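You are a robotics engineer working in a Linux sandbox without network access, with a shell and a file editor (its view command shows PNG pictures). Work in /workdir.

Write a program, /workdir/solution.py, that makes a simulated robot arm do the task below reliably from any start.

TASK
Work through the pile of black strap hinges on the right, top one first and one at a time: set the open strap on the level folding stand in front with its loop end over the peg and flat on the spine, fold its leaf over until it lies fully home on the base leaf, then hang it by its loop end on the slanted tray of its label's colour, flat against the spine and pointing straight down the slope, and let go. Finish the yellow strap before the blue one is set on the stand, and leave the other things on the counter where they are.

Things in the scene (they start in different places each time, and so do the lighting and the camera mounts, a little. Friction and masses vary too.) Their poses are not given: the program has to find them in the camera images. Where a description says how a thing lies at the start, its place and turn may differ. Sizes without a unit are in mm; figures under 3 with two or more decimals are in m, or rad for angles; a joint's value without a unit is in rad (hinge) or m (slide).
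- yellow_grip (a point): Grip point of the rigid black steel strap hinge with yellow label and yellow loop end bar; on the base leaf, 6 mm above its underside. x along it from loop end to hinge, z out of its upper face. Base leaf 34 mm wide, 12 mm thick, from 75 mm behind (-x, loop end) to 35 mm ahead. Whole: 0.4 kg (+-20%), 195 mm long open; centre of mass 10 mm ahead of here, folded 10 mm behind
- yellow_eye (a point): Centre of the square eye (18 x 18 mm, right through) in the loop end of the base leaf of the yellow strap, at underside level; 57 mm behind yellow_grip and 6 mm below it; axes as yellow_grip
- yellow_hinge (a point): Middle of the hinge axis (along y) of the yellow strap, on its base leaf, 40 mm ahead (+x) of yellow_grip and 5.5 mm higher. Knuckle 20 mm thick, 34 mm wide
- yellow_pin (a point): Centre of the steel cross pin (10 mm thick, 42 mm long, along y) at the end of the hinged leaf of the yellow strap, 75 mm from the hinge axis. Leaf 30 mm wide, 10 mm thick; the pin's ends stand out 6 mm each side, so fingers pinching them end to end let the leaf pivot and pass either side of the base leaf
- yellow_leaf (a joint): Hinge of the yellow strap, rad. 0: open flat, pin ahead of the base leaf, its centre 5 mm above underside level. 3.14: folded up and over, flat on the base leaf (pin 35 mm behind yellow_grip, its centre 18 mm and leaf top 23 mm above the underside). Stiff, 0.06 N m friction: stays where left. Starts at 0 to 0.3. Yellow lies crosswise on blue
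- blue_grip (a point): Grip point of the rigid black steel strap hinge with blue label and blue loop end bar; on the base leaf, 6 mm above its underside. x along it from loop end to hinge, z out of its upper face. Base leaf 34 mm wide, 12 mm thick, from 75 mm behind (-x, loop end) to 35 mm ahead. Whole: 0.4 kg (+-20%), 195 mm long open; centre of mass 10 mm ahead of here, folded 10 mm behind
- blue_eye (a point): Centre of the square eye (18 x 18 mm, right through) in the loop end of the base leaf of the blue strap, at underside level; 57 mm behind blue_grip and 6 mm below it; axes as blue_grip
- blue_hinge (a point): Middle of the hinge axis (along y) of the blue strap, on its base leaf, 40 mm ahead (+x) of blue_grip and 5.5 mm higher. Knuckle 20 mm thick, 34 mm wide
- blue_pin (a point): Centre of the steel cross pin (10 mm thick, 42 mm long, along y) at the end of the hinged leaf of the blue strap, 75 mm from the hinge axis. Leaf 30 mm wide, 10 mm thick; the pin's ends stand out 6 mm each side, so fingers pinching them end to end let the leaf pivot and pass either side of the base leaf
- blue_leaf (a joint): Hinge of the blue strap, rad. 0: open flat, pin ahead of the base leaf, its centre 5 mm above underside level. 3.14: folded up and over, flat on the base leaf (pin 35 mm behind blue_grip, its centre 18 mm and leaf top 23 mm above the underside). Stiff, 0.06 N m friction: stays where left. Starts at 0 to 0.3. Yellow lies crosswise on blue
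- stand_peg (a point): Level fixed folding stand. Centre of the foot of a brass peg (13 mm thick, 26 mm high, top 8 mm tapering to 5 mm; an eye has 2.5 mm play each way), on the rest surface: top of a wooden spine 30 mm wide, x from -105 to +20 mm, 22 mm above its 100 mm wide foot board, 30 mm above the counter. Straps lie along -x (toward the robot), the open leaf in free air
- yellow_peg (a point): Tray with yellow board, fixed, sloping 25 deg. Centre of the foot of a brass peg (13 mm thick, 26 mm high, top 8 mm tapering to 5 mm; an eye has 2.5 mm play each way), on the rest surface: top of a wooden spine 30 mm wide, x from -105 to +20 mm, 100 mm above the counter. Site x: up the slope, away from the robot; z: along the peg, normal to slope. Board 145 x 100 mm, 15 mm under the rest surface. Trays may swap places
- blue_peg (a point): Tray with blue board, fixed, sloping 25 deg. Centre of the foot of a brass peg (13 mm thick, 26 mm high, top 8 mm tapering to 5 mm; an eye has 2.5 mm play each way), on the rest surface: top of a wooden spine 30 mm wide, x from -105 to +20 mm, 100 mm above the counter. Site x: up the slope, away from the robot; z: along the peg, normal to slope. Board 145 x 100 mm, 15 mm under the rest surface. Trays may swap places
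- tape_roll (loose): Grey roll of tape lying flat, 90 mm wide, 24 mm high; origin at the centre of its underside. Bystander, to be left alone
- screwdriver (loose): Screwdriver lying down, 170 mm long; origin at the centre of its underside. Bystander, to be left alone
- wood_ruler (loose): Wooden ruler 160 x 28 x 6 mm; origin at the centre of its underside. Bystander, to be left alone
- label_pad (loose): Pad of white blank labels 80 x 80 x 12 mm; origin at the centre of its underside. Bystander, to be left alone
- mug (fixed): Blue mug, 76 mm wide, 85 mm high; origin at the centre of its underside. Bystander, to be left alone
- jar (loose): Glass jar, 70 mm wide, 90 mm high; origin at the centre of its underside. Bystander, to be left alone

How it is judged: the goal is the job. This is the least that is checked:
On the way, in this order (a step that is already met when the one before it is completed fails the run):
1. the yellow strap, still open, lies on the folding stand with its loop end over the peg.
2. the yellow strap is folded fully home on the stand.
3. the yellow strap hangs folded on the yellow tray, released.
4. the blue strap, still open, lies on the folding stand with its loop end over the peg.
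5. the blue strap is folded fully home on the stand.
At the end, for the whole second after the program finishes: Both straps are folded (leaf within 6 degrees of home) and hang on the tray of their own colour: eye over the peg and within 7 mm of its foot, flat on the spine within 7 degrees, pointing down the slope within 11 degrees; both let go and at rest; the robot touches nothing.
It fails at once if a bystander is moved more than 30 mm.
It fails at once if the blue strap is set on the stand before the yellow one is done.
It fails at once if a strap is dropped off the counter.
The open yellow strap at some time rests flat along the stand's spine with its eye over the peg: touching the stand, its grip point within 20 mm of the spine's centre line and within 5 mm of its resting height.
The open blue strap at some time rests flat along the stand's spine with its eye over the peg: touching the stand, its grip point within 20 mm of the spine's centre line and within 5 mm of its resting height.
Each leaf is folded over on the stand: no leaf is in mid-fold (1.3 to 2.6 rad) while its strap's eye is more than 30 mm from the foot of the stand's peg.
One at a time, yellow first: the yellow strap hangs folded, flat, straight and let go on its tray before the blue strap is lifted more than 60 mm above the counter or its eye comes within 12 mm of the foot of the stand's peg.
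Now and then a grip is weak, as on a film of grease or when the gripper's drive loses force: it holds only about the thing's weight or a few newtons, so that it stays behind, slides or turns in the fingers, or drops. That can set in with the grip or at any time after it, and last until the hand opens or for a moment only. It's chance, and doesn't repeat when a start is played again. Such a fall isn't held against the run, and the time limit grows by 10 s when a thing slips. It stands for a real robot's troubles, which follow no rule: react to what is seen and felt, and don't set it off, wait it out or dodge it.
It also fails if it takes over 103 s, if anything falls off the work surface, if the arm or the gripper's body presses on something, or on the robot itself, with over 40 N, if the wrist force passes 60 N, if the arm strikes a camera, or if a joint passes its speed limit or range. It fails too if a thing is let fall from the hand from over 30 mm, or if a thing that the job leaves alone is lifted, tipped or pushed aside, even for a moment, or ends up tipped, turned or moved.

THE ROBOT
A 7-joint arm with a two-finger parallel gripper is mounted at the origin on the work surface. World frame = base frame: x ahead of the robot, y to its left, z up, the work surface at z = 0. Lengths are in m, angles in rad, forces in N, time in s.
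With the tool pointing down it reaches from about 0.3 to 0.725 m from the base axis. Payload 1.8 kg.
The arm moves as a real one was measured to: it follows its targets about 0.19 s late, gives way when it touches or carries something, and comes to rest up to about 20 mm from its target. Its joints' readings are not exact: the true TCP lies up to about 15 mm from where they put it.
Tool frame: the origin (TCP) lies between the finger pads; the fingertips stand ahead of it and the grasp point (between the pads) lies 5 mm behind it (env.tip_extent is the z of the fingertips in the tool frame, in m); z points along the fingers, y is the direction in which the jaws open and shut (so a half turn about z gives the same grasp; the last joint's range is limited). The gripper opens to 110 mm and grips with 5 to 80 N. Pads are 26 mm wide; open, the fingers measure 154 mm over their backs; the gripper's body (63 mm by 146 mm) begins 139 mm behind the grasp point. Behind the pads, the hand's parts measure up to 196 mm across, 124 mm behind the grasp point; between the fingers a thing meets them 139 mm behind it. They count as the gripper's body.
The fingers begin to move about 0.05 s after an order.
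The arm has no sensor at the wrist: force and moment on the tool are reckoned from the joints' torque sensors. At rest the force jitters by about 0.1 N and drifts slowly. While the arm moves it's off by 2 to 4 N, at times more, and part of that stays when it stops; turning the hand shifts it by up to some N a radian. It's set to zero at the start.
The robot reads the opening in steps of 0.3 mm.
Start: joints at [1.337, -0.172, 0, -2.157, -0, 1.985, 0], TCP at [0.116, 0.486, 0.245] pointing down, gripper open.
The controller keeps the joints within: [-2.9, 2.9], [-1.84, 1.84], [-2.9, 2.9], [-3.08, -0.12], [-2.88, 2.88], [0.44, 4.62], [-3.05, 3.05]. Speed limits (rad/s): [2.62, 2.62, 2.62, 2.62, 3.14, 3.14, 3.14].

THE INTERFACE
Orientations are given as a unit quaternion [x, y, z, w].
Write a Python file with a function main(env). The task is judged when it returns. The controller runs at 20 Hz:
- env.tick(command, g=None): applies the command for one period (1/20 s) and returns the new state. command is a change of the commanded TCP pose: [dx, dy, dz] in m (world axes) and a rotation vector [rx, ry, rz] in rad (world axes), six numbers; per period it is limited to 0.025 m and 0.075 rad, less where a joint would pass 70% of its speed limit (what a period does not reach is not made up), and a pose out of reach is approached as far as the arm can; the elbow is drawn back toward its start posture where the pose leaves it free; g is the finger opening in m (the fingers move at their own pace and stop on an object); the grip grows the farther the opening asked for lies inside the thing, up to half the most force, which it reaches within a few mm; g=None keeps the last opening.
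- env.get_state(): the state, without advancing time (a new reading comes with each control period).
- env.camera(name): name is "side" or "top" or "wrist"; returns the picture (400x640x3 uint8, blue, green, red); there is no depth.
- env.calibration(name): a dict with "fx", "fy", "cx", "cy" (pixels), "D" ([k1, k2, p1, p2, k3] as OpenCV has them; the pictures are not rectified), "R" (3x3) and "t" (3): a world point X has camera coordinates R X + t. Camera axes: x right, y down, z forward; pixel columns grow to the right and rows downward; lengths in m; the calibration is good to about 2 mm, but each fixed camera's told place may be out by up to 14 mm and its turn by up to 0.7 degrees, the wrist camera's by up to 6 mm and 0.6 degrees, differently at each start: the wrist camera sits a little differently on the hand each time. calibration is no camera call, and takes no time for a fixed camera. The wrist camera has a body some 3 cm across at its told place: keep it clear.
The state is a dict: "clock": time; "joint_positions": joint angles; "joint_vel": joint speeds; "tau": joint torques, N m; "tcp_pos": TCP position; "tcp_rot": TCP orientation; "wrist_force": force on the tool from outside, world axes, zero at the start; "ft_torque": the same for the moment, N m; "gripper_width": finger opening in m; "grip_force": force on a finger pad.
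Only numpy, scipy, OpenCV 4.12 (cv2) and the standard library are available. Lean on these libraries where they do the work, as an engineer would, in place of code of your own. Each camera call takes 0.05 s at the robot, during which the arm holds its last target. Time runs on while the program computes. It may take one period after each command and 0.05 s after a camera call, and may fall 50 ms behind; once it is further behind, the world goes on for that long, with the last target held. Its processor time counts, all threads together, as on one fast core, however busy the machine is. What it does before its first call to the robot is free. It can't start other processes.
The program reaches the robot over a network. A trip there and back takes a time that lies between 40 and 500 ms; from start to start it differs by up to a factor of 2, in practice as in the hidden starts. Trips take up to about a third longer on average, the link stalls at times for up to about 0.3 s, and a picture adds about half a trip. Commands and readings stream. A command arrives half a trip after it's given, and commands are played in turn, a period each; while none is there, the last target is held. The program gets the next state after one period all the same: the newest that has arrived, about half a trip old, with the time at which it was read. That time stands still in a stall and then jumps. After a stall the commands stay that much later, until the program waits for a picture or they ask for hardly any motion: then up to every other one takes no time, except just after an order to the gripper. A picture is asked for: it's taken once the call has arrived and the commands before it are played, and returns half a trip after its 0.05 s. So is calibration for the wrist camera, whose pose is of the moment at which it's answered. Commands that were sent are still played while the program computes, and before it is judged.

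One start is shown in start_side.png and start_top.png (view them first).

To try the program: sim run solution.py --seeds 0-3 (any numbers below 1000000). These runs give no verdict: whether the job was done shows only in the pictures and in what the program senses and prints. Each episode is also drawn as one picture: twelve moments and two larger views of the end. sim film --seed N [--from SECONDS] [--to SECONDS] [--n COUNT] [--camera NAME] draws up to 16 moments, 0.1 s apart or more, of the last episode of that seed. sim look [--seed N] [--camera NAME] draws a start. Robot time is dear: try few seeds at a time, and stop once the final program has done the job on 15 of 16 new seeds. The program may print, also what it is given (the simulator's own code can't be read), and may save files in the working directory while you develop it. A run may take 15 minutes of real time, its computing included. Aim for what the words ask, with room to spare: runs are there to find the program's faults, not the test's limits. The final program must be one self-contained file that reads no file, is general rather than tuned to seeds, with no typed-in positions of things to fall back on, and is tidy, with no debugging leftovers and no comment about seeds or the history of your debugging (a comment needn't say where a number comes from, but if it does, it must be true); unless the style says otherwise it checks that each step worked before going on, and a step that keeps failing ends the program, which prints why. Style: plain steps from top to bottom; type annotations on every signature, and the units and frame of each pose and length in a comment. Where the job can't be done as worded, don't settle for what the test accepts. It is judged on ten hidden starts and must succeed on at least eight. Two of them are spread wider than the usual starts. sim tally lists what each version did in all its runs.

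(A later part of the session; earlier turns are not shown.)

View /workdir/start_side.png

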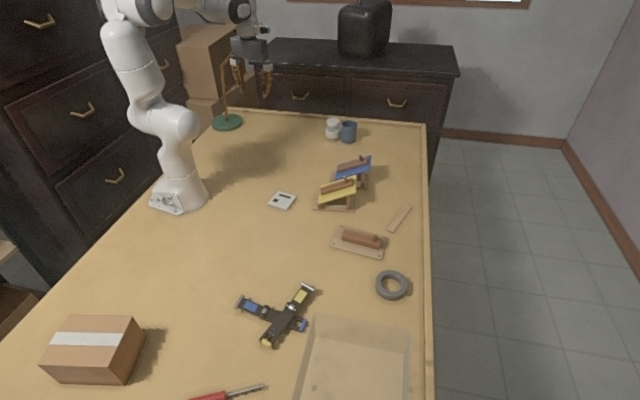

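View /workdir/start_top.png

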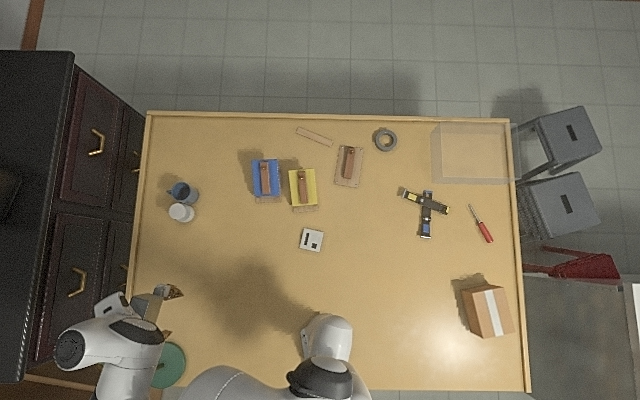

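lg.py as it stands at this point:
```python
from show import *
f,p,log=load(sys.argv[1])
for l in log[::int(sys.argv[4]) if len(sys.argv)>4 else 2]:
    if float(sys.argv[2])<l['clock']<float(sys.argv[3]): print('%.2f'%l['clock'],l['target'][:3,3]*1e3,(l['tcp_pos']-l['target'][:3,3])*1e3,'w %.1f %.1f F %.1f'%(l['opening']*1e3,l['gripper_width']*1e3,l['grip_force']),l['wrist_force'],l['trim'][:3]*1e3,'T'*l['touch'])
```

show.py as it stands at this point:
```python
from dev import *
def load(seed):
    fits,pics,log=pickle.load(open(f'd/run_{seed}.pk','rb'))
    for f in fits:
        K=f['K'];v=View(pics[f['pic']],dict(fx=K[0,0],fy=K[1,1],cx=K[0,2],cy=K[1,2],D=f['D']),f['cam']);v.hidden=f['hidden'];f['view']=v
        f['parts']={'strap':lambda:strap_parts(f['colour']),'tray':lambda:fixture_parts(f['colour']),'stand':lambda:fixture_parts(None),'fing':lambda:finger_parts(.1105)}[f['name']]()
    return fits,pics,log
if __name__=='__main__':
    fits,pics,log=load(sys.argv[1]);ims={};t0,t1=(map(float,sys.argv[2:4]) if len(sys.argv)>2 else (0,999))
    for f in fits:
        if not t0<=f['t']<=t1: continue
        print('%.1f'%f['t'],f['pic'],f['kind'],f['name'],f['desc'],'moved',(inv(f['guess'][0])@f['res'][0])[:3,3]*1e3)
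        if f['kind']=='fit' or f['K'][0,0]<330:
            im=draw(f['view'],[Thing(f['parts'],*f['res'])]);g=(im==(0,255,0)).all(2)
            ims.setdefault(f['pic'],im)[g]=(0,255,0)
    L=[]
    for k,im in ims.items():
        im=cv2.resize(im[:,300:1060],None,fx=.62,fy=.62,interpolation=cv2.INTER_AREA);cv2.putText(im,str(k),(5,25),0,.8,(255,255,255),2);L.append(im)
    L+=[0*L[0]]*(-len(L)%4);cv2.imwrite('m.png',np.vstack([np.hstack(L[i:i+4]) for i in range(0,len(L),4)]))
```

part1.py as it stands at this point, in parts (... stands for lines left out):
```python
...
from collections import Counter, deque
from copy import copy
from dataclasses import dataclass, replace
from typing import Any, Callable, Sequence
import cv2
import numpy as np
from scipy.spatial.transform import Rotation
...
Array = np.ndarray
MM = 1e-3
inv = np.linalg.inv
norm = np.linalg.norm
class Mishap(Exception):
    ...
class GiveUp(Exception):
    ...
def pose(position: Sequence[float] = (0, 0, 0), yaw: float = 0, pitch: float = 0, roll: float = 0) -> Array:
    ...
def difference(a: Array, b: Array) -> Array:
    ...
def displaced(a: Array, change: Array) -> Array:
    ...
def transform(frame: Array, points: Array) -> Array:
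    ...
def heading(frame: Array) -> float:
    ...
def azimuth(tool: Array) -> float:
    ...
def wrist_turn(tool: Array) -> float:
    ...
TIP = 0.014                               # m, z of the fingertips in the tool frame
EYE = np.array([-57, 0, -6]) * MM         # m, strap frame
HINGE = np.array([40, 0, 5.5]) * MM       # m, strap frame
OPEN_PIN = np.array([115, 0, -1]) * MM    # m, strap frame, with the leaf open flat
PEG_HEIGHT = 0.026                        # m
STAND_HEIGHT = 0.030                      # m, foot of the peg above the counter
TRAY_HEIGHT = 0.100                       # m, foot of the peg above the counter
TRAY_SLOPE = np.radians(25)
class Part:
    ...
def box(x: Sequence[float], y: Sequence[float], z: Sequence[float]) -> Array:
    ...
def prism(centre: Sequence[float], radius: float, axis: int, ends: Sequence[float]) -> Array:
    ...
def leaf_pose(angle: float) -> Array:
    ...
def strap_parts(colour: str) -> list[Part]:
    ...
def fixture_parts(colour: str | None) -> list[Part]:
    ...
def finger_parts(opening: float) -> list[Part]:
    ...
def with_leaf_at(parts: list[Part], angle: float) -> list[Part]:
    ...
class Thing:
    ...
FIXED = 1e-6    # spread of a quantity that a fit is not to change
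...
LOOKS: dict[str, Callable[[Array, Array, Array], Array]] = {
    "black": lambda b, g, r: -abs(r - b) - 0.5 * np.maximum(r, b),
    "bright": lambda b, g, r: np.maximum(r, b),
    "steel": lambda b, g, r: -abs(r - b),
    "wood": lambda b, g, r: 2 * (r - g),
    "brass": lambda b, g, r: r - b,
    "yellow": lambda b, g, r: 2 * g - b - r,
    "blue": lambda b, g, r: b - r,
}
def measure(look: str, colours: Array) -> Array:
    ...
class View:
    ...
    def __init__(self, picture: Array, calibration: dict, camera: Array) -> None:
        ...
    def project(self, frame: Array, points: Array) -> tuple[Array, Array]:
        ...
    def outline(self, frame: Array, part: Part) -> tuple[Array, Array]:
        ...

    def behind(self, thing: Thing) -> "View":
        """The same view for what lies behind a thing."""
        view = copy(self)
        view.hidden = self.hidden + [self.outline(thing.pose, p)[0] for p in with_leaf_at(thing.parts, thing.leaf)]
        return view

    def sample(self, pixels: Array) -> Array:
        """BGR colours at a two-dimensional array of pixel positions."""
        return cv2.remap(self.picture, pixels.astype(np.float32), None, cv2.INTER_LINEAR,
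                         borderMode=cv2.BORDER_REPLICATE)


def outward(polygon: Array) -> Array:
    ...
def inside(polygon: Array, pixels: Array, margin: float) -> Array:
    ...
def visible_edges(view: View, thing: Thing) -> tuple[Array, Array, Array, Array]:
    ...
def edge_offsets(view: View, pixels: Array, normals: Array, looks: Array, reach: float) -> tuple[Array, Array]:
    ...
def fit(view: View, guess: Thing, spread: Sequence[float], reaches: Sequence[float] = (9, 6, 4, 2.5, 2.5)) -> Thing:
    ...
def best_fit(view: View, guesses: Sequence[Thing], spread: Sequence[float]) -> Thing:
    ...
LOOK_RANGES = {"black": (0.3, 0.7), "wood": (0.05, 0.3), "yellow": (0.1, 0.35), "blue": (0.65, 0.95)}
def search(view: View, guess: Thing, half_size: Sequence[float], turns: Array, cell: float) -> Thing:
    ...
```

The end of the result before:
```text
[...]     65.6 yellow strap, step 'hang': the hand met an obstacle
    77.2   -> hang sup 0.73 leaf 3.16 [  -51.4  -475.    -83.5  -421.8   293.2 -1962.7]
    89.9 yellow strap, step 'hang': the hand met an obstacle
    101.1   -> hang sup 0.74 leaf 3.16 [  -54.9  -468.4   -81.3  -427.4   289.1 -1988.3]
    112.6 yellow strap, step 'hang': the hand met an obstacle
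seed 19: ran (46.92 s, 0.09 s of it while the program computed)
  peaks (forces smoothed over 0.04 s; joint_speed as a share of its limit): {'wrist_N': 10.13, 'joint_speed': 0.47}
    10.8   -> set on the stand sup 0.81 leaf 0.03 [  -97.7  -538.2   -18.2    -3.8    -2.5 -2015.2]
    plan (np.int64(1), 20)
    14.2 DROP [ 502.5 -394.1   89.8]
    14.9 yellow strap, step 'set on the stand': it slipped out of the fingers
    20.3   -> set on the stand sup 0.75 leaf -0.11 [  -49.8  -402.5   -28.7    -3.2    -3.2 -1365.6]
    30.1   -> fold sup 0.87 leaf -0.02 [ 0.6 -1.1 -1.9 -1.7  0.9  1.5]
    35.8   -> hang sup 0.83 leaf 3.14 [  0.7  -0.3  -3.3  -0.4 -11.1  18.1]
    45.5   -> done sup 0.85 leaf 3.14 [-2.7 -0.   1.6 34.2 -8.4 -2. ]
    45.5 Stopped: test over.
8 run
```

```bash
cd /workdir; python3 lg.py 17 12 19 3; python3 lg.py 18 37.5 44 3; python3 show.py 17 0 20; cp m.png m2.png;  python3 show.py 18 0 45; python3 -c "
import cv2,numpy as np
cv2.imwrite('m.png',np.vstack([cv2.imread('m2.png'),cv2.imread('m.png')]))"; sim film --seed 18 --from 39 --to 44 --n 6 --camera side
```

View /workdir/m.png

```text
12.05 [ 408.1 -415.6   31.3] [-0.3  1.2 -0.6] w 54.0 54.1 F 0.0 [ 0.9 -4.7  1.9] [1.9 0.3 0.8] T
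12.21 [ 408.1 -415.6   31.3] [ 0.1  1.4 -0.9] w 20.0 54.1 F 0.2 [ 0.5 -4.4  2.7] [1.9 0.3 0.8] T
12.34 [ 408.1 -415.6   31.3] [ 0.3  1.1 -0.9] w 20.0 37.1 F 0.1 [ 0.7 -4.1  2.4] [1.9 0.3 0.8] T
12.48 [ 408.1 -415.6   31.3] [ 0.4  1.1 -1. ] w 20.0 31.7 F 40.0 [ 0.1 -3.5  1.8] [1.9 0.3 0.8] T
12.66 [ 408.1 -415.6   47. ] [  0.4   1.  -16.6] w 20.0 31.7 F 40.0 [ 0.  -3.7  1.9] [1.8 0.2 0.9] 
12.80 [ 408.1 -415.6   72.2] [  0.6   1.  -39. ] w 20.0 31.7 F 40.0 [ 0.4 -3.9 -5.9] [1.8 0.2 0.9] 
12.95 [ 411.9 -405.2   87.7] [ -0.3 -11.3 -37.7] w 20.0 31.7 F 40.0 [ 0.2 -4.  -3.5] [1.8 0.2 0.9] 
13.08 [ 421.9 -377.9   91.5] [ -7.8 -38.9 -23. ] w 20.0 31.7 F 40.0 [ 0.9 -6.1 -2.7] [1.8 0.2 0.8] 
13.25 [ 436.5 -338.2   93.1] [-15.1 -64.8  -7.4] w 20.0 31.7 F 40.0 [ 0.7 -5.8 -1.9] [1.7 0.2 0.8] 
13.41 [ 454.2 -289.7   95.1] [-20.6 -86.2  -1.7] w 20.0 31.7 F 40.0 [-0.  -6.2 -2.3] [1.7 0.2 0.8] 
13.55 [ 473.8 -236.    97.2] [ -26.7 -102.5   -1.4] w 20.0 31.7 F 40.0 [ 0.4 -5.4 -4. ] [1.7 0.2 0.8] 
13.68 [ 494.3 -180.    99.5] [ -31.8 -114.    -2.3] w 20.0 31.7 F 40.0 [ 2.6 -4.2 -2.3] [1.7 0.2 0.8] 
13.85 [ 514.6 -124.4  101.8] [ -30.9 -107.4   -2. ] w 20.0 31.7 F 40.0 [ 0.8 -4.8 -3. ] [1.7 0.2 0.8] 
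14.00 [534.  -71.3 103.9] [ -30.  -103.4   -0.7] w 20.0 31.7 F 40.0 [ 2.4 -3.9 -2.5] [1.7 0.2 0.8] 
14.14 [551.9 -22.6 105.9] [-30.6 -99.5  -1.1] w 20.0 31.7 F 40.0 [ 2.2 -3.5 -3.2] [1.7 0.1 0.8] 
14.29 [567.7  20.6 107.6] [-30.8 -89.6  -0.3] w 20.0 31.7 F 40.0 [ 3.2 -2.  -2.8] [1.7 0.1 0.8] 
14.46 [581.1  57.2 109.1] [-27.5 -72.8   1.7] w 20.0 31.7 F 40.0 [ 3.3 -1.3 -3.3] [1.7 0.1 0.8] 
14.60 [591.9  86.7 110.3] [-25.  -62.8   2.7] w 20.0 31.7 F 40.0 [ 4.1 -2.  -2.2] [1.7 0.1 0.8] 
14.75 [600.1 109.1 111.2] [-20.5 -49.6   3. ] w 20.0 31.7 F 40.0 [ 2.7 -1.3 -3.3] [1.7 0.1 0.7] 
14.79 [605.8 124.7 111.8] [-23.  -56.5   2.6] w 20.0 31.7 F 40.0 [ 3.2 -1.2 -4.3] [1.7 0.1 0.7] 
15.06 [609.3 134.3 112.2] [-10.3 -25.8   2.5] w 20.0 31.7 F 40.0 [ 3.8  0.4 -4.1] [1.7 0.1 0.7] 
15.21 [611.  139.  112.4] [ -7.4 -23.6   1.7] w 20.0 31.7 F 40.0 [ 3.3 -1.5 -2.9] [1.7 0.1 0.6] 
15.35 [611.5 140.4 112.4] [ -3.7 -15.7   2.3] w 20.0 31.7 F 40.0 [ 4.8 -1.4 -2.5] [1.7 0.2 0.6] 
15.51 [611.5 140.4 112.4] [-5.  -9.4  1.1] w 20.0 31.7 F 40.0 [-0.1 -2.2 -2.6] [1.8 0.4 0.5] 
15.66 [611.5 140.4 112.4] [-4.8 -3.8  1.1] w 20.0 31.7 F 40.0 [ 0.5 -2.3 -1.6] [2.  0.7 0.4] 
15.81 [611.5 140.4 112.4] [-4.8 -1.9  1.9] w 20.0 31.7 F 40.0 [ 0.4 -1.4 -2.6] [2.6 1.1 0.3] 
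16.29 [618.5 140.4 110.4] [-11.6  -1.6   3.1] w 20.0 31.7 F 40.0 [-2.4 -1.9 -0. ] [3.2 1.3 0. ] 
16.44 [636.5 140.5 105.3] [-29.4  -1.9   8.3] w 20.0 31.7 F 40.0 [-4.1 -1.7  0.5] [ 3.5  1.4 -0. ] 
16.58 [644.1 140.5 103.1] [-36.2  -2.6   9.7] w 20.0 31.7 F 40.0 [-6.8 -1.8  0.2] [ 3.6  1.4 -0. ] 
16.74 [644.3 140.5 103.1] [-35.5  -2.9   6.9] w 20.0 31.4 F 40.0 [-7.6 -0.7  1.1] [ 3.7  1.5 -0.1] 
16.89 [644.3 140.5 103.1] [-34.5  -3.    3.8] w 20.0 31.4 F 40.0 [-10.9  -2.2   0.7] [ 4.2  1.8 -0.4] 
17.04 [644.3 140.5 103.1] [-34.3  -3.1   1.3] w 20.0 31.4 F 40.0 [-8.6 -1.7  0.5] [ 4.9  2.1 -0.6] 
17.17 [644.3 140.5 103.1] [-34.3  -3.1   1. ] w 20.0 31.4 F 40.0 [-9.  -1.2  0.1] [ 5.9  2.6 -0.8] 
17.34 [644.3 140.5 103.1] [-34.1  -3.    0.6] w 20.0 31.4 F 40.0 [-9.9 -1.6 -0.7] [ 6.9  3.1 -1. ] 
17.49 [644.3 140.5 103.1] [-34.   -2.9   0.4] w 20.0 31.4 F 40.0 [-11.   -1.6  -0.4] [ 7.8  3.6 -1.1] 
17.64 [644.3 140.5 103.1] [-33.9  -2.7   0.1] w 20.0 31.4 F 40.0 [-12.3  -1.3  -0.6] [ 8.8  4.1 -1.1] 
17.79 [644.3 140.5 103.1] [-33.8  -2.6  -0.1] w 20.0 31.4 F 40.0 [-12.6  -1.2  -0.8] [ 9.8  4.5 -1.1] 
17.94 [644.3 140.5 103.1] [-33.7  -2.5  -0.4] w 20.0 31.4 F 40.0 [-13.4  -1.7  -0.5] [10.8  4.9 -1.1] 
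18.09 [644.3 140.5 103.1] [-33.5  -2.3  -1.3] w 20.0 31.4 F 40.0 [-12.9  -1.9  -1. ] [11.7  5.3 -1. ] 
18.23 [644.3 140.5 103.1] [-33.2  -2.1  -2.4] w 20.0 31.4 F 40.0 [-12.3  -2.2  -1.2] [12.   5.6 -0.7] 
18.38 [644.3 140.5 103.1] [-32.8  -1.9  -3.8] w 20.0 31.4 F 40.0 [-12.3  -2.9  -1.5] [12.   5.9 -0.3] 
18.88 [644.4 140.5 105.3] [-31.8  -1.3 -10. ] w 20.0 31.4 F 40.0 [-13.6  -2.7  -1.3] [12.   6.2  0.4] 
37.62 [627.9 -29.5  42.9] [-0.4 -0.7 -1.8] w 20.0 30.0 F 40.1 [2.5 0.3 0.5] [-0.9 -0.5  0.1] T
37.77 [627.8 -29.5  51.5] [ -0.3  -0.6 -10.4] w 20.0 30.0 F 40.1 [2.5 0.  0.4] [-0.8 -0.4  0.3] 
37.92 [627.5 -29.5  84.8] [  0.   -0.6 -43.6] w 20.0 30.0 F 40.0 [ 3.1 -0.1 -2.1] [-0.8 -0.4  0.3] 
38.07 [627.1 -29.6 124.4] [  0.8  -0.7 -75.6] w 20.0 30.0 F 40.0 [ 2.5  1.2 -5.2] [-0.8 -0.4  0.3] 
38.23 [619.4 -25.5 156.4] [ 10.1  -5.3 -80.2] w 20.0 30.0 F 40.0 [ 2.8  0.1 -4.6] [-0.8 -0.4  0.3] 
38.37 [586.2  -6.6 174.6] [ 45.4 -24.6 -63.7] w 20.0 30.0 F 40.0 [ 4.6  1.4 -4.5] [-0.8 -0.4  0.3] 
38.52 [539.2  20.1 179.9] [ 89.9 -45.9 -34.5] w 20.0 30.0 F 40.0 [ 4.6 -0.6 -2.3] [-0.8 -0.4  0.3] 
38.67 [489.8  48.2 180. ] [119.3 -56.1  -9.5] w 20.0 30.0 F 40.0 [ 5.7  0.2 -1.5] [-0.8 -0.4  0.3] 
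38.82 [446.1  73.1 180. ] [134.2 -56.8   3.8] w 20.0 30.0 F 40.0 [ 4.8 -1.  -4.2] [-0.9 -0.4  0.3] 
38.98 [413.2  91.9 180. ] [125.  -41.5  16.6] w 20.0 30.0 F 40.0 [ 5.1  0.8 -1.8] [-0.9 -0.4  0.3] 
39.12 [393.4 103.3 179.3] [ 91.3 -22.3  16.5] w 20.0 30.0 F 40.0 [ 3.5  2.2 -2. ] [-0.9 -0.4  0.3] 
39.27 [393.6 108.1 160.3] [42.5 -7.4 27.1] w 20.0 30.0 F 40.0 [ 2.2  1.2 -3.8] [-0.9 -0.4  0.3] 
39.42 [404.  108.8 134.9] [ 4.1 -0.2 47.2] w 20.0 30.8 F 26.3 [ 1.2  2.2 -0.5] [-0.9 -0.5  0.3] 
39.58 [411.5 108.8 118.7] [-12.   -0.1  47.7] w 20.0 30.0 F 40.0 [ 2.3  2.  -2. ] [-0.9 -0.5  0.3] 
39.73 [413.5 108.7 114.5] [-12.6  -1.8  35.2] w 20.0 30.0 F 40.0 [ 2.9 -1.3 -3.7] [-1.  -0.5  0.3] 
39.88 [413.5 108.7 114.5] [-6.  -1.  21.6] w 20.0 30.0 F 40.0 [ 5.   1.1 -3.4] [-1.  -0.5  0.2] 
40.02 [413.5 108.7 114.5] [-3.7 -0.6  9.3] w 20.0 30.0 F 40.0 [ 5.6 -0.6 -3.1] [-0.9 -0.4  0.1] 
40.17 [413.5 108.7 114.5] [-2.9  2.7  2.2] w 20.0 30.0 F 40.0 [ 4.3  0.5 -3.2] [-0.8 -0.5 -0.1] 
40.33 [413.5 108.7 114.5] [-1.8  4.4  1. ] w 20.0 30.0 F 40.0 [ 4.5  0.4 -3.6] [-0.5 -0.8 -0.2] 
40.74 [426.4 110.6 117.6] [-13.6   3.2  -1. ] w 20.0 30.0 F 40.0 [ 4.2  1.9 -4. ] [-0.4 -1.5 -0.5] 
40.89 [440.7 112.7 121. ] [-25.9   0.   -3.5] w 20.0 30.0 F 40.0 [ 2.2  0.6 -4.8] [-0.4 -1.6 -0.6] 
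41.05 [443.3 113.  121.6] [-15.7  -3.3   0.9] w 20.0 30.0 F 40.0 [ 4.4 -0.6 -3.2] [-0.5 -1.7 -0.6] 
41.18 [443.3 113.  121.6] [-8.4 -3.   2.2] w 20.0 30.0 F 40.0 [ 4.3  0.3 -4.4] [-0.6 -1.6 -0.8] 
41.35 [443.3 113.  121.6] [-4.2 -0.3  1.7] w 20.0 30.0 F 40.0 [ 4.4  0.2 -3.5] [-0.3 -1.5 -1. ] 
41.50 [443.3 113.  121.6] [-1.2  2.6  2. ] w 20.0 30.0 F 40.0 [ 4.2  0.9 -3. ] [-0.1 -1.5 -1.2] 
41.65 [443.3 113.  121.6] [-0.3  3.9  1.7] w 20.0 30.0 F 40.0 [ 3.8 -0.2 -2.6] [ 0.  -2.  -1.4] 
41.79 [443.3 113.  121.6] [-0.1  3.8  1.3] w 20.0 30.0 F 40.0 [ 3.7 -0.3 -2.3] [ 0.1 -2.6 -1.7] 
41.93 [443.3 113.  121.6] [0.1 2.8 1. ] w 20.0 30.0 F 40.0 [ 4.   0.9 -2.9] [ 0.1 -3.2 -1.9] 
42.08 [443.3 113.  121.6] [0.6 1.7 1. ] w 20.0 30.0 F 40.0 [ 4.8  1.  -4. ] [ 0.  -3.5 -2. ] 
42.52 [444.3 113.  119.1] [ 0.4 -1.2  2.6] w 20.0 30.0 F 40.0 [ 3.8  0.8 -3.9] [ 0.  -3.6 -2.1] T
42.67 [448.3 112.7 109.7] [-3.6 -1.  11.8] w 20.0 30.0 F 40.0 [ 3.4  0.7 -3.8] [ 0.  -3.6 -2.1] T
42.82 [452.9 112.3  99. ] [-5.6 -1.9 21.2] w 20.0 30.0 F 40.0 [ 3.8  1.2 -2.3] [ 0.  -3.6 -2.1] T
42.96 [456.3 112.   90.9] [-7.1 -3.1 23.6] w 20.0 30.0 F 40.0 [ 2.7  1.3 -2.6] [ 0.  -3.6 -2.1] T
43.12 [458.  111.9  86.9] [-7.1 -2.3 18.5] w 20.0 30.0 F 40.0 [ 3.7  0.8 -2.8] [ 0.  -3.6 -2.1] T
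43.27 [458.4 111.9  86.2] [-3.8 -2.  11.1] w 20.0 30.0 F 41.0 [ 3.5  0.4 -2.1] [ 0.  -3.6 -2.1] T
43.42 [458.4 111.9  86.2] [-1.5  0.7  7.5] w 20.0 30.0 F 40.1 [-12.9  -0.3  17. ] [ 0.  -3.6 -2.1] T
43.56 [449.3 112.6 108.9] [  7.5   0.1 -15.2] w 20.0 30.0 F 40.0 [-11.9  -1.4  15.9] [ 0.  -3.6 -2.1] 
43.72 [434.9 112.6 138.2] [ 21.7   0.  -44.1] w 20.0 30.0 F 40.0 [-3.   0.8  5.4] [ 0.  -3.6 -2.1] 
43.87 [422.8 110.8 163.7] [ 30.    0.1 -63.4] w 20.0 30.0 F 40.0 [ 4.9  2.3 -4.9] [ 0.  -3.6 -2.1] 
0.1 0 search tray [672. 162. 100.] [  0. -25.   0.] leaf 0.00 sup 0.28 moved [ 65.3 -88.  -30.4]
0.1 0 search tray [488. 326. 100.] [  0. -25.   0.] leaf 0.00 sup 0.19 moved [-101.5   76.    47.3]
0.1 0 search stand [680. 132.  30.] [0. 0. 0.] leaf 0.00 sup 0.27 moved [ 80. 132.   0.]
0.1 0 search strap [ 385.5 -396.4   18. ] [60.  0.  0.] leaf 0.15 sup 0.23 moved [-114.5  -96.4    0. ]
0.1 0 search strap [ 387.4 -385.5    6. ] [150.   0.   0.] leaf 0.15 sup 0.20 moved [-112.6  -85.5    0. ]
2.3 1 fit fing [ 4.4 -0.9 -4.3] [ 0.3 -0.3 -0.1] leaf 0.00 sup 0.60 moved [ 4.4 -0.9 -4.3]
3.2 2 search tray [524. 318. 100.] [  0. -25.   0.] leaf 0.00 sup 0.52 moved [ 32.6  -8.  -15.2]
3.2 2 fit tray [522.  317.4 104.2] [ -1.  -25.    0.8] leaf 0.00 sup 0.91 moved [ 0.  -0.6  4.7]
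5.1 3 search tray [706. 148. 100.] [  0. -25.   0.] leaf 0.00 sup 0.49 moved [ 30.8 -14.  -14.4]
5.1 3 fit tray [702.2 150.3 104.8] [  1.3 -24.9  -0.6] leaf 0.00 sup 0.79 moved [-1.4  2.3  5.9]
6.5 4 search stand [706. 140.  30.] [0. 0. 0.] leaf 0.00 sup 0.43 moved [26.  8.  0.]
6.5 4 fit stand [709.5 140.7  55.1] [ 0.2  0.2 -0. ] leaf 0.00 sup 0.41 moved [ 3.5  0.7 25.1]
10.2 5 search strap [ 403.5 -422.4   18. ] [60.  0.  0.] leaf 0.15 sup 0.57 moved [-13.5 -28.6   0. ]
10.2 5 fit strap [ 402.9 -424.2   21.4] [59.3  0.1  0.3] leaf 0.16 sup 0.76 moved [-1.8 -0.4  3.4]
16.2 6 fit strap [615.5 138.8 106.2] [-179.8    2.2    0.2] leaf 0.18 sup 0.87 moved [2.5 0.  1.7]
16.2 6 search stand [709.5 142.2  55.1] [ 0.2  0.2 -0. ] leaf 0.00 sup 0.29 moved [0.  1.5 0. ]
16.2 6 fit stand [712.7 139.1  55.1] [ 0.2  0.2 -0. ] leaf 0.00 sup 0.24 moved [ 3.3 -3.1  0. ]
18.7 7 fit strap [618.1 139.   89.2] [179.7  11.6   0.2] leaf 0.18 sup 0.67 moved [2.2 0.1 0.8]
18.7 7 fit strap [619.9 139.1  90.3] [179.9  15.8   0.3] leaf 0.26 sup 0.83 moved [-2.  -0.1  0.8]
0.1 0 search tray [500. 118. 100.] [  0. -25.   0.] leaf 0.00 sup 0.49 moved [ -90.6 -132.    42.3]
0.1 0 search tray [672. 246. 100.] [  0. -25.   0.] leaf 0.00 sup 0.44 moved [ 65.3  -4.  -30.4]
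0.1 0 search stand [671.6  -6.5  30. ] [7.5 0.  0. ] leaf 0.00 sup 0.54 moved [71.6 -6.5  0. ]
0.1 0 search strap [ 527.7 -297.5   18. ] [67.5  0.   0. ] leaf 0.15 sup 0.36 moved [27.7  2.5  0. ]
0.1 0 search strap [ 524.5 -283.3    6. ] [157.5   0.    0. ] leaf 0.15 sup 0.41 moved [24.5 16.7  0. ]
2.6 1 fit fing [-2.1  0.7 -4. ] [ 0.2  0.  -0.1] leaf 0.00 sup 0.70 moved [-2.1  0.7 -4. ]
3.9 2 search tray [676. 238. 100.] [  0. -25.   0.] leaf 0.00 sup 0.69 moved [ 3.6 -8.  -1.7]
3.9 2 fit tray [675.5 239.5 103.3] [  1.5 -24.8  -0.3] leaf 0.00 sup 0.87 moved [0.9 1.5 3.2]
5.8 3 search tray [508. 108. 100.] [  0. -25.   0.] leaf 0.00 sup 0.63 moved [  7.3 -10.   -3.4]
5.8 3 fit tray [506.7 111.  102.3] [  2.  -24.8  -1. ] leaf 0.00 sup 0.79 moved [-0.2  3.   2.7]
7.9 4 search stand [673.6 -26.5  30. ] [7.5 0.  0. ] leaf 0.00 sup 0.53 moved [ -0.6 -20.1   0. ]
7.9 4 fit stand [674.8 -26.   35.7] [ 8.   0.1 -0. ] leaf 0.00 sup 0.79 moved [1.2 0.3 5.7]
11.6 5 search strap [ 525.7 -321.5   18. ] [67.5  0.   0. ] leaf 0.15 sup 0.61 moved [-22.9  -7.3   0. ]
11.6 5 fit strap [ 524.8 -320.1   22.2] [66.3  0.3  0.1] leaf 0.09 sup 0.77 moved [1.  1.4 4.2]
17.5 6 search strap [ 518.  -326.4   12. ] [67.5  0.   0. ] leaf 0.09 sup 0.53 moved [-16.3 -17.4   0. ]
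20.4 7 search strap [ 524.  -320.4   12. ] [67.5  0.   0. ] leaf 0.09 sup 0.57 moved [ 7.8 -3.2  0. ]
20.4 7 fit strap [ 523.5 -320.6   17.5] [65.9 -0.   0.1] leaf 0.11 sup 0.73 moved [-0.4  0.3  5.5]
26.8 8 fit strap [587.  -39.2  88.8] [-171.9    0.6    0.1] leaf 0.10 sup 0.93 moved [3.3 0.2 3.4]
26.8 8 search stand [674.8 -24.5  35.7] [ 8.   0.1 -0. ] leaf 0.00 sup 0.32 moved [0.2 1.5 0. ]
26.8 8 fit stand [675.3 -25.   35.7] [ 8.1  0.1 -0.1] leaf 0.00 sup 0.62 moved [ 0.4 -0.6  0. ]
28.1 9 fit strap [620.9 -33.2  77.6] [-171.5    0.7   -0.1] leaf 0.11 sup 0.92 moved [-0.5 -0.   1.2]
28.1 9 fit stand [675.9 -25.1  35.5] [ 8.1  0.1 -0.1] leaf 0.00 sup 0.54 moved [ 0.6 -0.2 -0.2]
29.7 10 fit strap [619.6 -33.5  40.2] [-171.6    0.7    0.1] leaf 0.11 sup 0.85 moved [ 0.4 -0.1 -0.1]
29.7 10 fit stand [675.6 -23.8  35.6] [ 8.2  0.1 -0.1] leaf 0.00 sup 0.69 moved [-0.1  1.4  0.1]
30.3 11 search strap [619.1 -31.9  41.7] [-171.8   -0.1    0.1] leaf 0.11 sup 0.61 moved [ 0. -0.  0.]
30.3 11 fit strap [618.8 -33.3  39. ] [-171.6    0.5    0.2] leaf 0.11 sup 0.84 moved [ 0.5  1.3 -2.7]
36.3 12 search strap [618.8 -29.3  39. ] [-171.6    0.5    0.2] leaf 3.14 sup 0.58 moved [-0.6 -4.   0. ]
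36.3 12 fit strap [620.  -30.4  38.8] [-173.9    0.6    0.4] leaf 3.14 sup 0.84 moved [-1.   1.3 -0.2]
40.6 13 fit strap [406.4 113.6 108.1] [-178.    23.6    0.5] leaf 3.13 sup 0.84 moved [ 1.9 -0.  -2.8]
40.6 13 search tray [503.7 114.  102.3] [  2.  -24.8  -1. ] leaf 0.00 sup 0.39 moved [-2.6  3.1  1.3]
40.6 13 fit tray [505.6 114.6 100.7] [  2.2 -24.9  -1.1] leaf 0.00 sup 0.72 moved [ 1.   0.6 -2.3]
42.4 14 fit strap [438.4 111.8 113.6] [-177.8   25.1    1.3] leaf 3.13 sup 0.89 moved [-0.2  0.   0.2]
42.4 14 fit tray [505.1 113.6  99.2] [  2.3 -24.8  -1.1] leaf 0.00 sup 0.79 moved [-1.1 -0.9 -1.2]
picture: /workdir/pics/part_0_18.png
```

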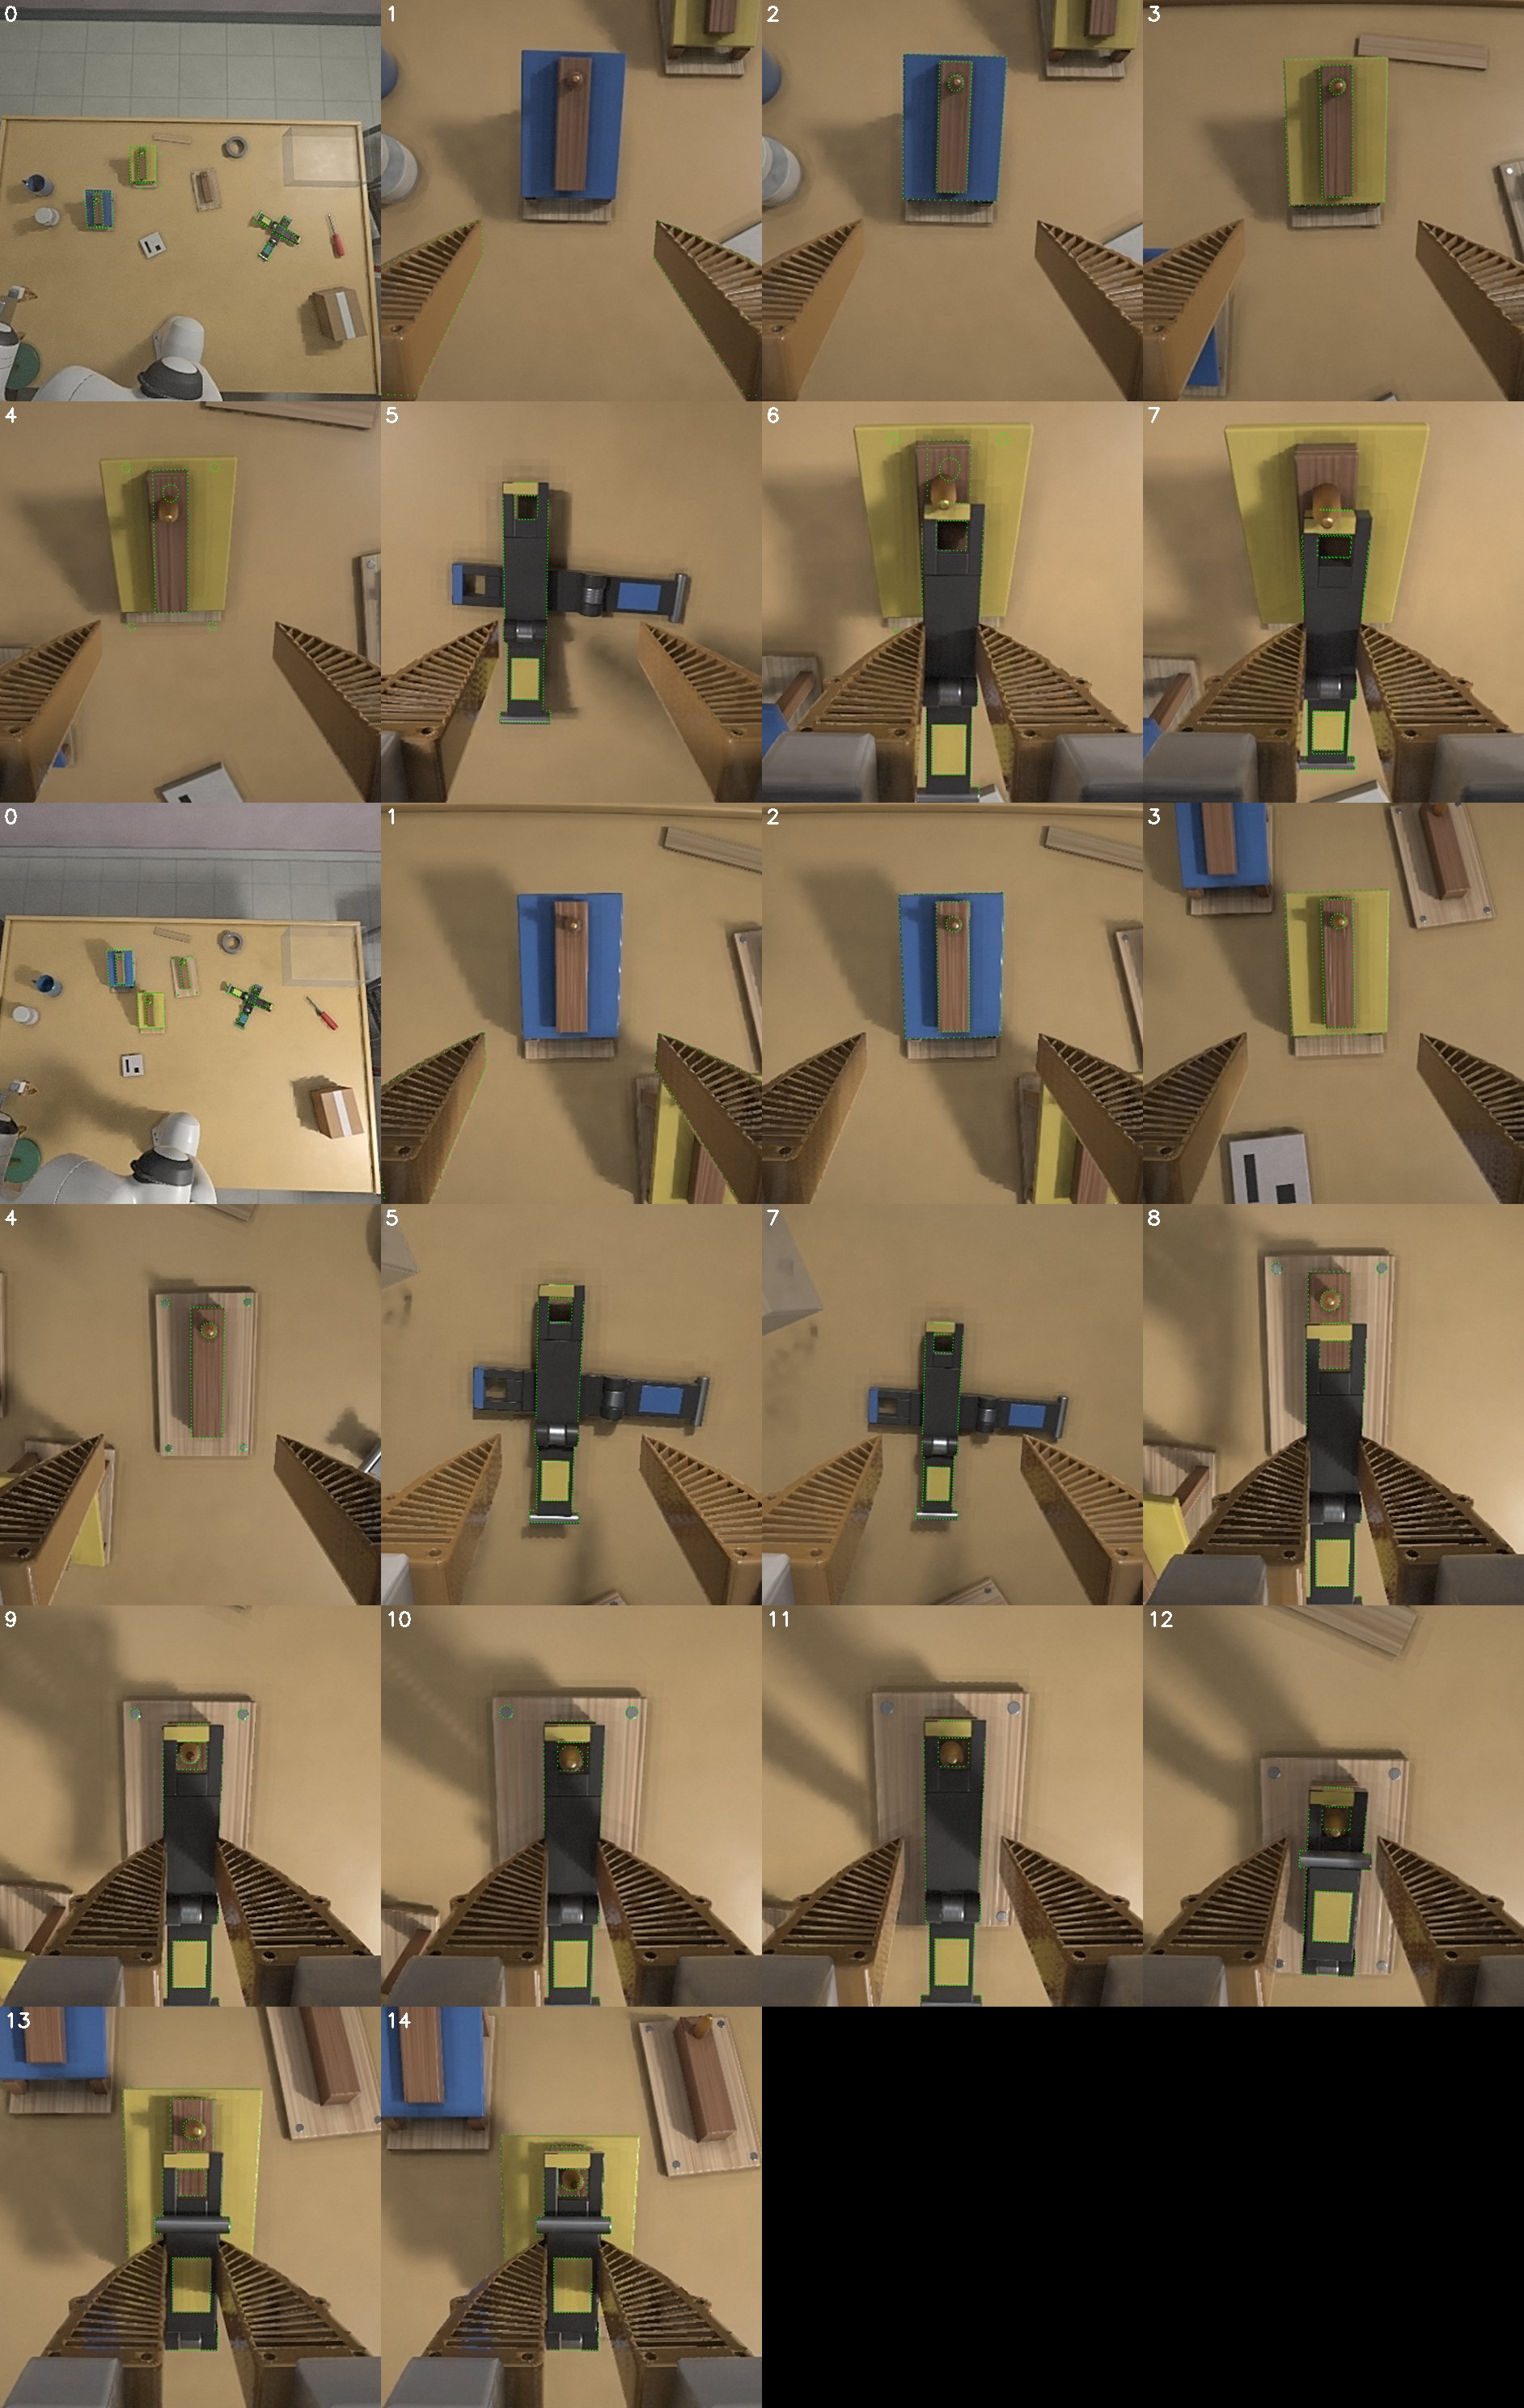

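```bash
cd /workdir; python3 lg.py 18 43.0 43.8 1; python3 - <<'E'
s=open('part1.py').read()
s=s.replace('''    def sample(self''','''    def without(self, thing: Thing) -> "View":
        """The same view with a thing and its rim painted over in the colour around it."""
        view = copy(self)
        corners = np.vstack([part.corners for part in with_leaf_at(thing.parts, thing.leaf)])
        outline = self.outline(thing.pose, Part(corners, ""))[0].round().astype(np.int32)
        x, y, width, height = cv2.boundingRect(outline)
        around = self.picture[max(y - 30, 0):y + height + 30, max(x - 30, 0):x + width + 30]
        colour = np.median(around.reshape(-1, 3), axis=0).tolist()
        view.picture = cv2.fillConvexPoly(self.picture.copy(), outline, colour)
        cv2.polylines(view.picture, [outline], True, colour, 5)
        return view

    def sample(self''')
open('part1.py','w').write(s)
E
cat > dev6.py <<'E'
from show import *
V=[]
for f in sorted(glob.glob('d/s_*')):
    top,c,k,shots,log=pickle.load(open(f,'rb'));V.append((f,View(top,c,campose(c))))
for f in glob.glob('d/run_*'):
    s=int(f[6:-3])
    if s==0 or s>10: v=load(s)[0][0]['view'];v.hidden=[];V.append((s,v))
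ahead = np.radians(np.arange(-45, 46, 7.5));A=np.radians(np.arange(0,360,7.5))
for n,v in V:
    o=[];T=[]
    for c in('yellow','blue'):
        g=Thing(fixture_parts(c), pose((0.6, 0.25, TRAY_HEIGHT), pitch=-TRAY_SLOPE));t=search(v,g,(.25,.4),ahead,.004);T.append(t);o+=[t.support,search(v.without(t),g,(.25,.4),ahead,.004).support]
    v=v.without(T[0]).without(T[1]);g=Thing(fixture_parts(None), pose((0.6, 0, STAND_HEIGHT)));t=search(v,g,(.22,.3),ahead,.004);t2=search(v.without(t),g,(.22,.3),ahead,.004);o+=[t.support,t2.support]
    for c in('yellow','blue'):
        g=Thing(strap_parts(c), pose((0.5, -0.3, .012)), 0.15);u=search(v,g,(.25,.32),A,.004);far=A[np.cos(A-heading(u.pose))<.8];o+=[u.support,search(v,g,(.25,.32),far,.004).support]
    print(n,' '.join('%.2f/%.2f '%(o[i],o[i+1]) for i in range(0,10,2)),t.pose[:2,3]*1e3,t2.pose[:2,3]*1e3)
E
OMP_NUM_THREADS=1 python3 dev6.py
```

```text
43.02 [457.1 112.   89.1] [-7.2 -3.4 22.1] w 20.0 30.0 F 40.0 [ 1.4  2.1 -1. ] [ 0.  -3.6 -2.1] T
43.06 [457.7 111.9  87.8] [-7.5 -2.8 21. ] w 20.0 30.0 F 40.0 [ 3.9  2.9 -3. ] [ 0.  -3.6 -2.1] T
43.12 [458.  111.9  86.9] [-7.1 -2.3 18.5] w 20.0 30.0 F 40.0 [ 3.7  0.8 -2.8] [ 0.  -3.6 -2.1] T
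43.17 [458.3 111.9  86.4] [-6.2 -2.2 16.1] w 20.0 30.0 F 40.0 [ 4.1 -0.5 -2.1] [ 0.  -3.6 -2.1] T
43.20 [458.3 111.9  86.2] [-5.5 -2.1 14.5] w 20.0 30.0 F 40.0 [ 5.9  0.4 -3.1] [ 0.  -3.6 -2.1] T
43.27 [458.4 111.9  86.2] [-3.8 -2.  11.1] w 20.0 30.0 F 41.0 [ 3.5  0.4 -2.1] [ 0.  -3.6 -2.1] T
43.32 [458.4 111.9  86.2] [-2.4 -1.5  9.2] w 20.0 30.3 F 40.0 [-0.3  4.5  1. ] [ 0.  -3.6 -2.1] T
43.37 [458.4 111.9  86.2] [-1.7  0.7  7.7] w 20.0 30.0 F 40.0 [-9.5 -1.5 15.2] [ 0.  -3.6 -2.1] T
43.42 [458.4 111.9  86.2] [-1.5  0.7  7.5] w 20.0 30.0 F 40.1 [-12.9  -0.3  17. ] [ 0.  -3.6 -2.1] T
43.47 [455.8 112.5  95.7] [ 1.   0.1 -1.9] w 20.0 30.0 F 40.0 [-12.6  -0.4  15.4] [ 0.  -3.6 -2.1] 
43.52 [453.2 112.5 101.1] [ 3.7  0.1 -7.4] w 20.0 30.0 F 40.0 [-11.9  -1.4  15.6] [ 0.  -3.6 -2.1] 
43.56 [449.3 112.6 108.9] [  7.5   0.1 -15.2] w 20.0 30.0 F 40.0 [-11.9  -1.4  15.9] [ 0.  -3.6 -2.1] 
43.62 [444.8 112.6 118.2] [ 12.    0.1 -24.5] w 20.0 30.0 F 40.0 [-12.   -1.3  16.4] [ 0.  -3.6 -2.1] 
43.67 [439.8 112.6 128.2] [ 16.9   0.1 -34.4] w 20.0 30.0 F 40.0 [-11.4  -1.   15.3] [ 0.  -3.6 -2.1] 
43.72 [434.9 112.6 138.2] [ 21.7   0.  -44.1] w 20.0 30.0 F 40.0 [-3.   0.8  5.4] [ 0.  -3.6 -2.1] 
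43.77 [430.2 112.6 147.7] [ 25.7  -0.  -52.8] w 20.0 30.0 F 40.0 [ 5.6  1.5 -4.8] [ 0.  -3.6 -2.1] 
d/s_1.19364.pk 0.34/0.13  0.39/0.13  0.51/0.02  0.32/0.30  0.40/0.26  [656.  -8.] [803.6 110.1]
d/s_1.20602.pk 0.42/0.11  0.41/0.11  0.45/0.04  0.38/0.32  0.45/0.28  [563.6 -78.5] [ 659.2 -270.1]
d/s_1.21003.pk 0.51/0.10  0.43/0.14  0.43/0.04  0.30/0.26  0.41/0.26  [651.6  17.5] [799.6 122.1]
d/s_1.21421.pk 0.35/0.10  0.33/0.10  0.40/0.01  0.21/0.17  0.18/0.15  [714.6 -21. ] [775.6  30.1]
d/s_1.21476.pk 0.52/0.16  0.41/0.16  0.67/0.02  0.35/0.29  0.40/0.24  [659.6 -74.5] [819.6 218.5]
d/s_1.21643.pk 0.49/0.13  0.42/0.13  0.56/0.02  0.35/0.30  0.42/0.25  [715.6 -34.5] [803.6  30.1]
d/s_1.22191.pk 0.42/0.12  0.41/0.12  0.52/0.06  0.33/0.26  0.38/0.27  [591.6 -65.5] [763.6  30.1]
d/s_1.22729.pk 0.52/0.14  0.53/0.16  0.58/0.02  0.34/0.27  0.42/0.28  [572. -36.] [ 607.6 -229.9]
d/s_1.23810.pk 0.40/0.08  0.42/0.09  0.33/0.01  0.24/0.21  0.35/0.25  [652.  68.] [ 779.2 -253.9]
d/s_1.23976.pk 0.42/0.13  0.31/0.13  0.55/0.02  0.27/0.25  0.24/0.21  [651.6 -30.5] [ 503.2 -321.9]
12 0.51/0.16  0.55/0.16  0.62/0.02  0.35/0.30  0.44/0.29  [507.6 -49.5] [ 543.2 -198.1]
15 0.50/0.11  0.30/0.15  0.43/0.01  0.27/0.19  0.15/0.13  [579.6 -70.5] [ 623.2 -285.9]
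16 0.58/0.18  0.51/0.19  0.70/0.02  0.35/0.29  0.43/0.28  [664. -72.] [ 431.2 -325.9]
0 0.56/0.16  0.48/0.19  0.63/0.03  0.32/0.25  0.40/0.28  [571.6 -61.5] [807.6 -13.9]
17 0.28/0.06  0.19/0.05  0.22/0.02  0.24/0.20  0.20/0.17  [602.6 -81. ] [819.6 282.5]
13 0.48/0.11  0.39/0.14  0.41/0.03  0.29/0.26  0.20/0.18  [564.  68.] [ 659.6 -262.1]
11 0.51/0.12  0.41/0.17  0.53/0.05  0.26/0.23  0.41/0.28  [ 511.6 -117.5] [759.6  34.1]
14 0.48/0.10  0.46/0.14  0.42/0.02  0.34/0.29  0.37/0.24  [687.6 -58.5] [ 571.2 -301.9]
18 0.49/0.13  0.44/0.13  0.53/0.03  0.38/0.28  0.42/0.28  [671.6  -6.5] [ 535.6 -225.9]
19 0.41/0.10  0.30/0.12  0.41/0.01  0.25/0.21  0.39/0.26  [552.  88.] [751.6 222.1]
```

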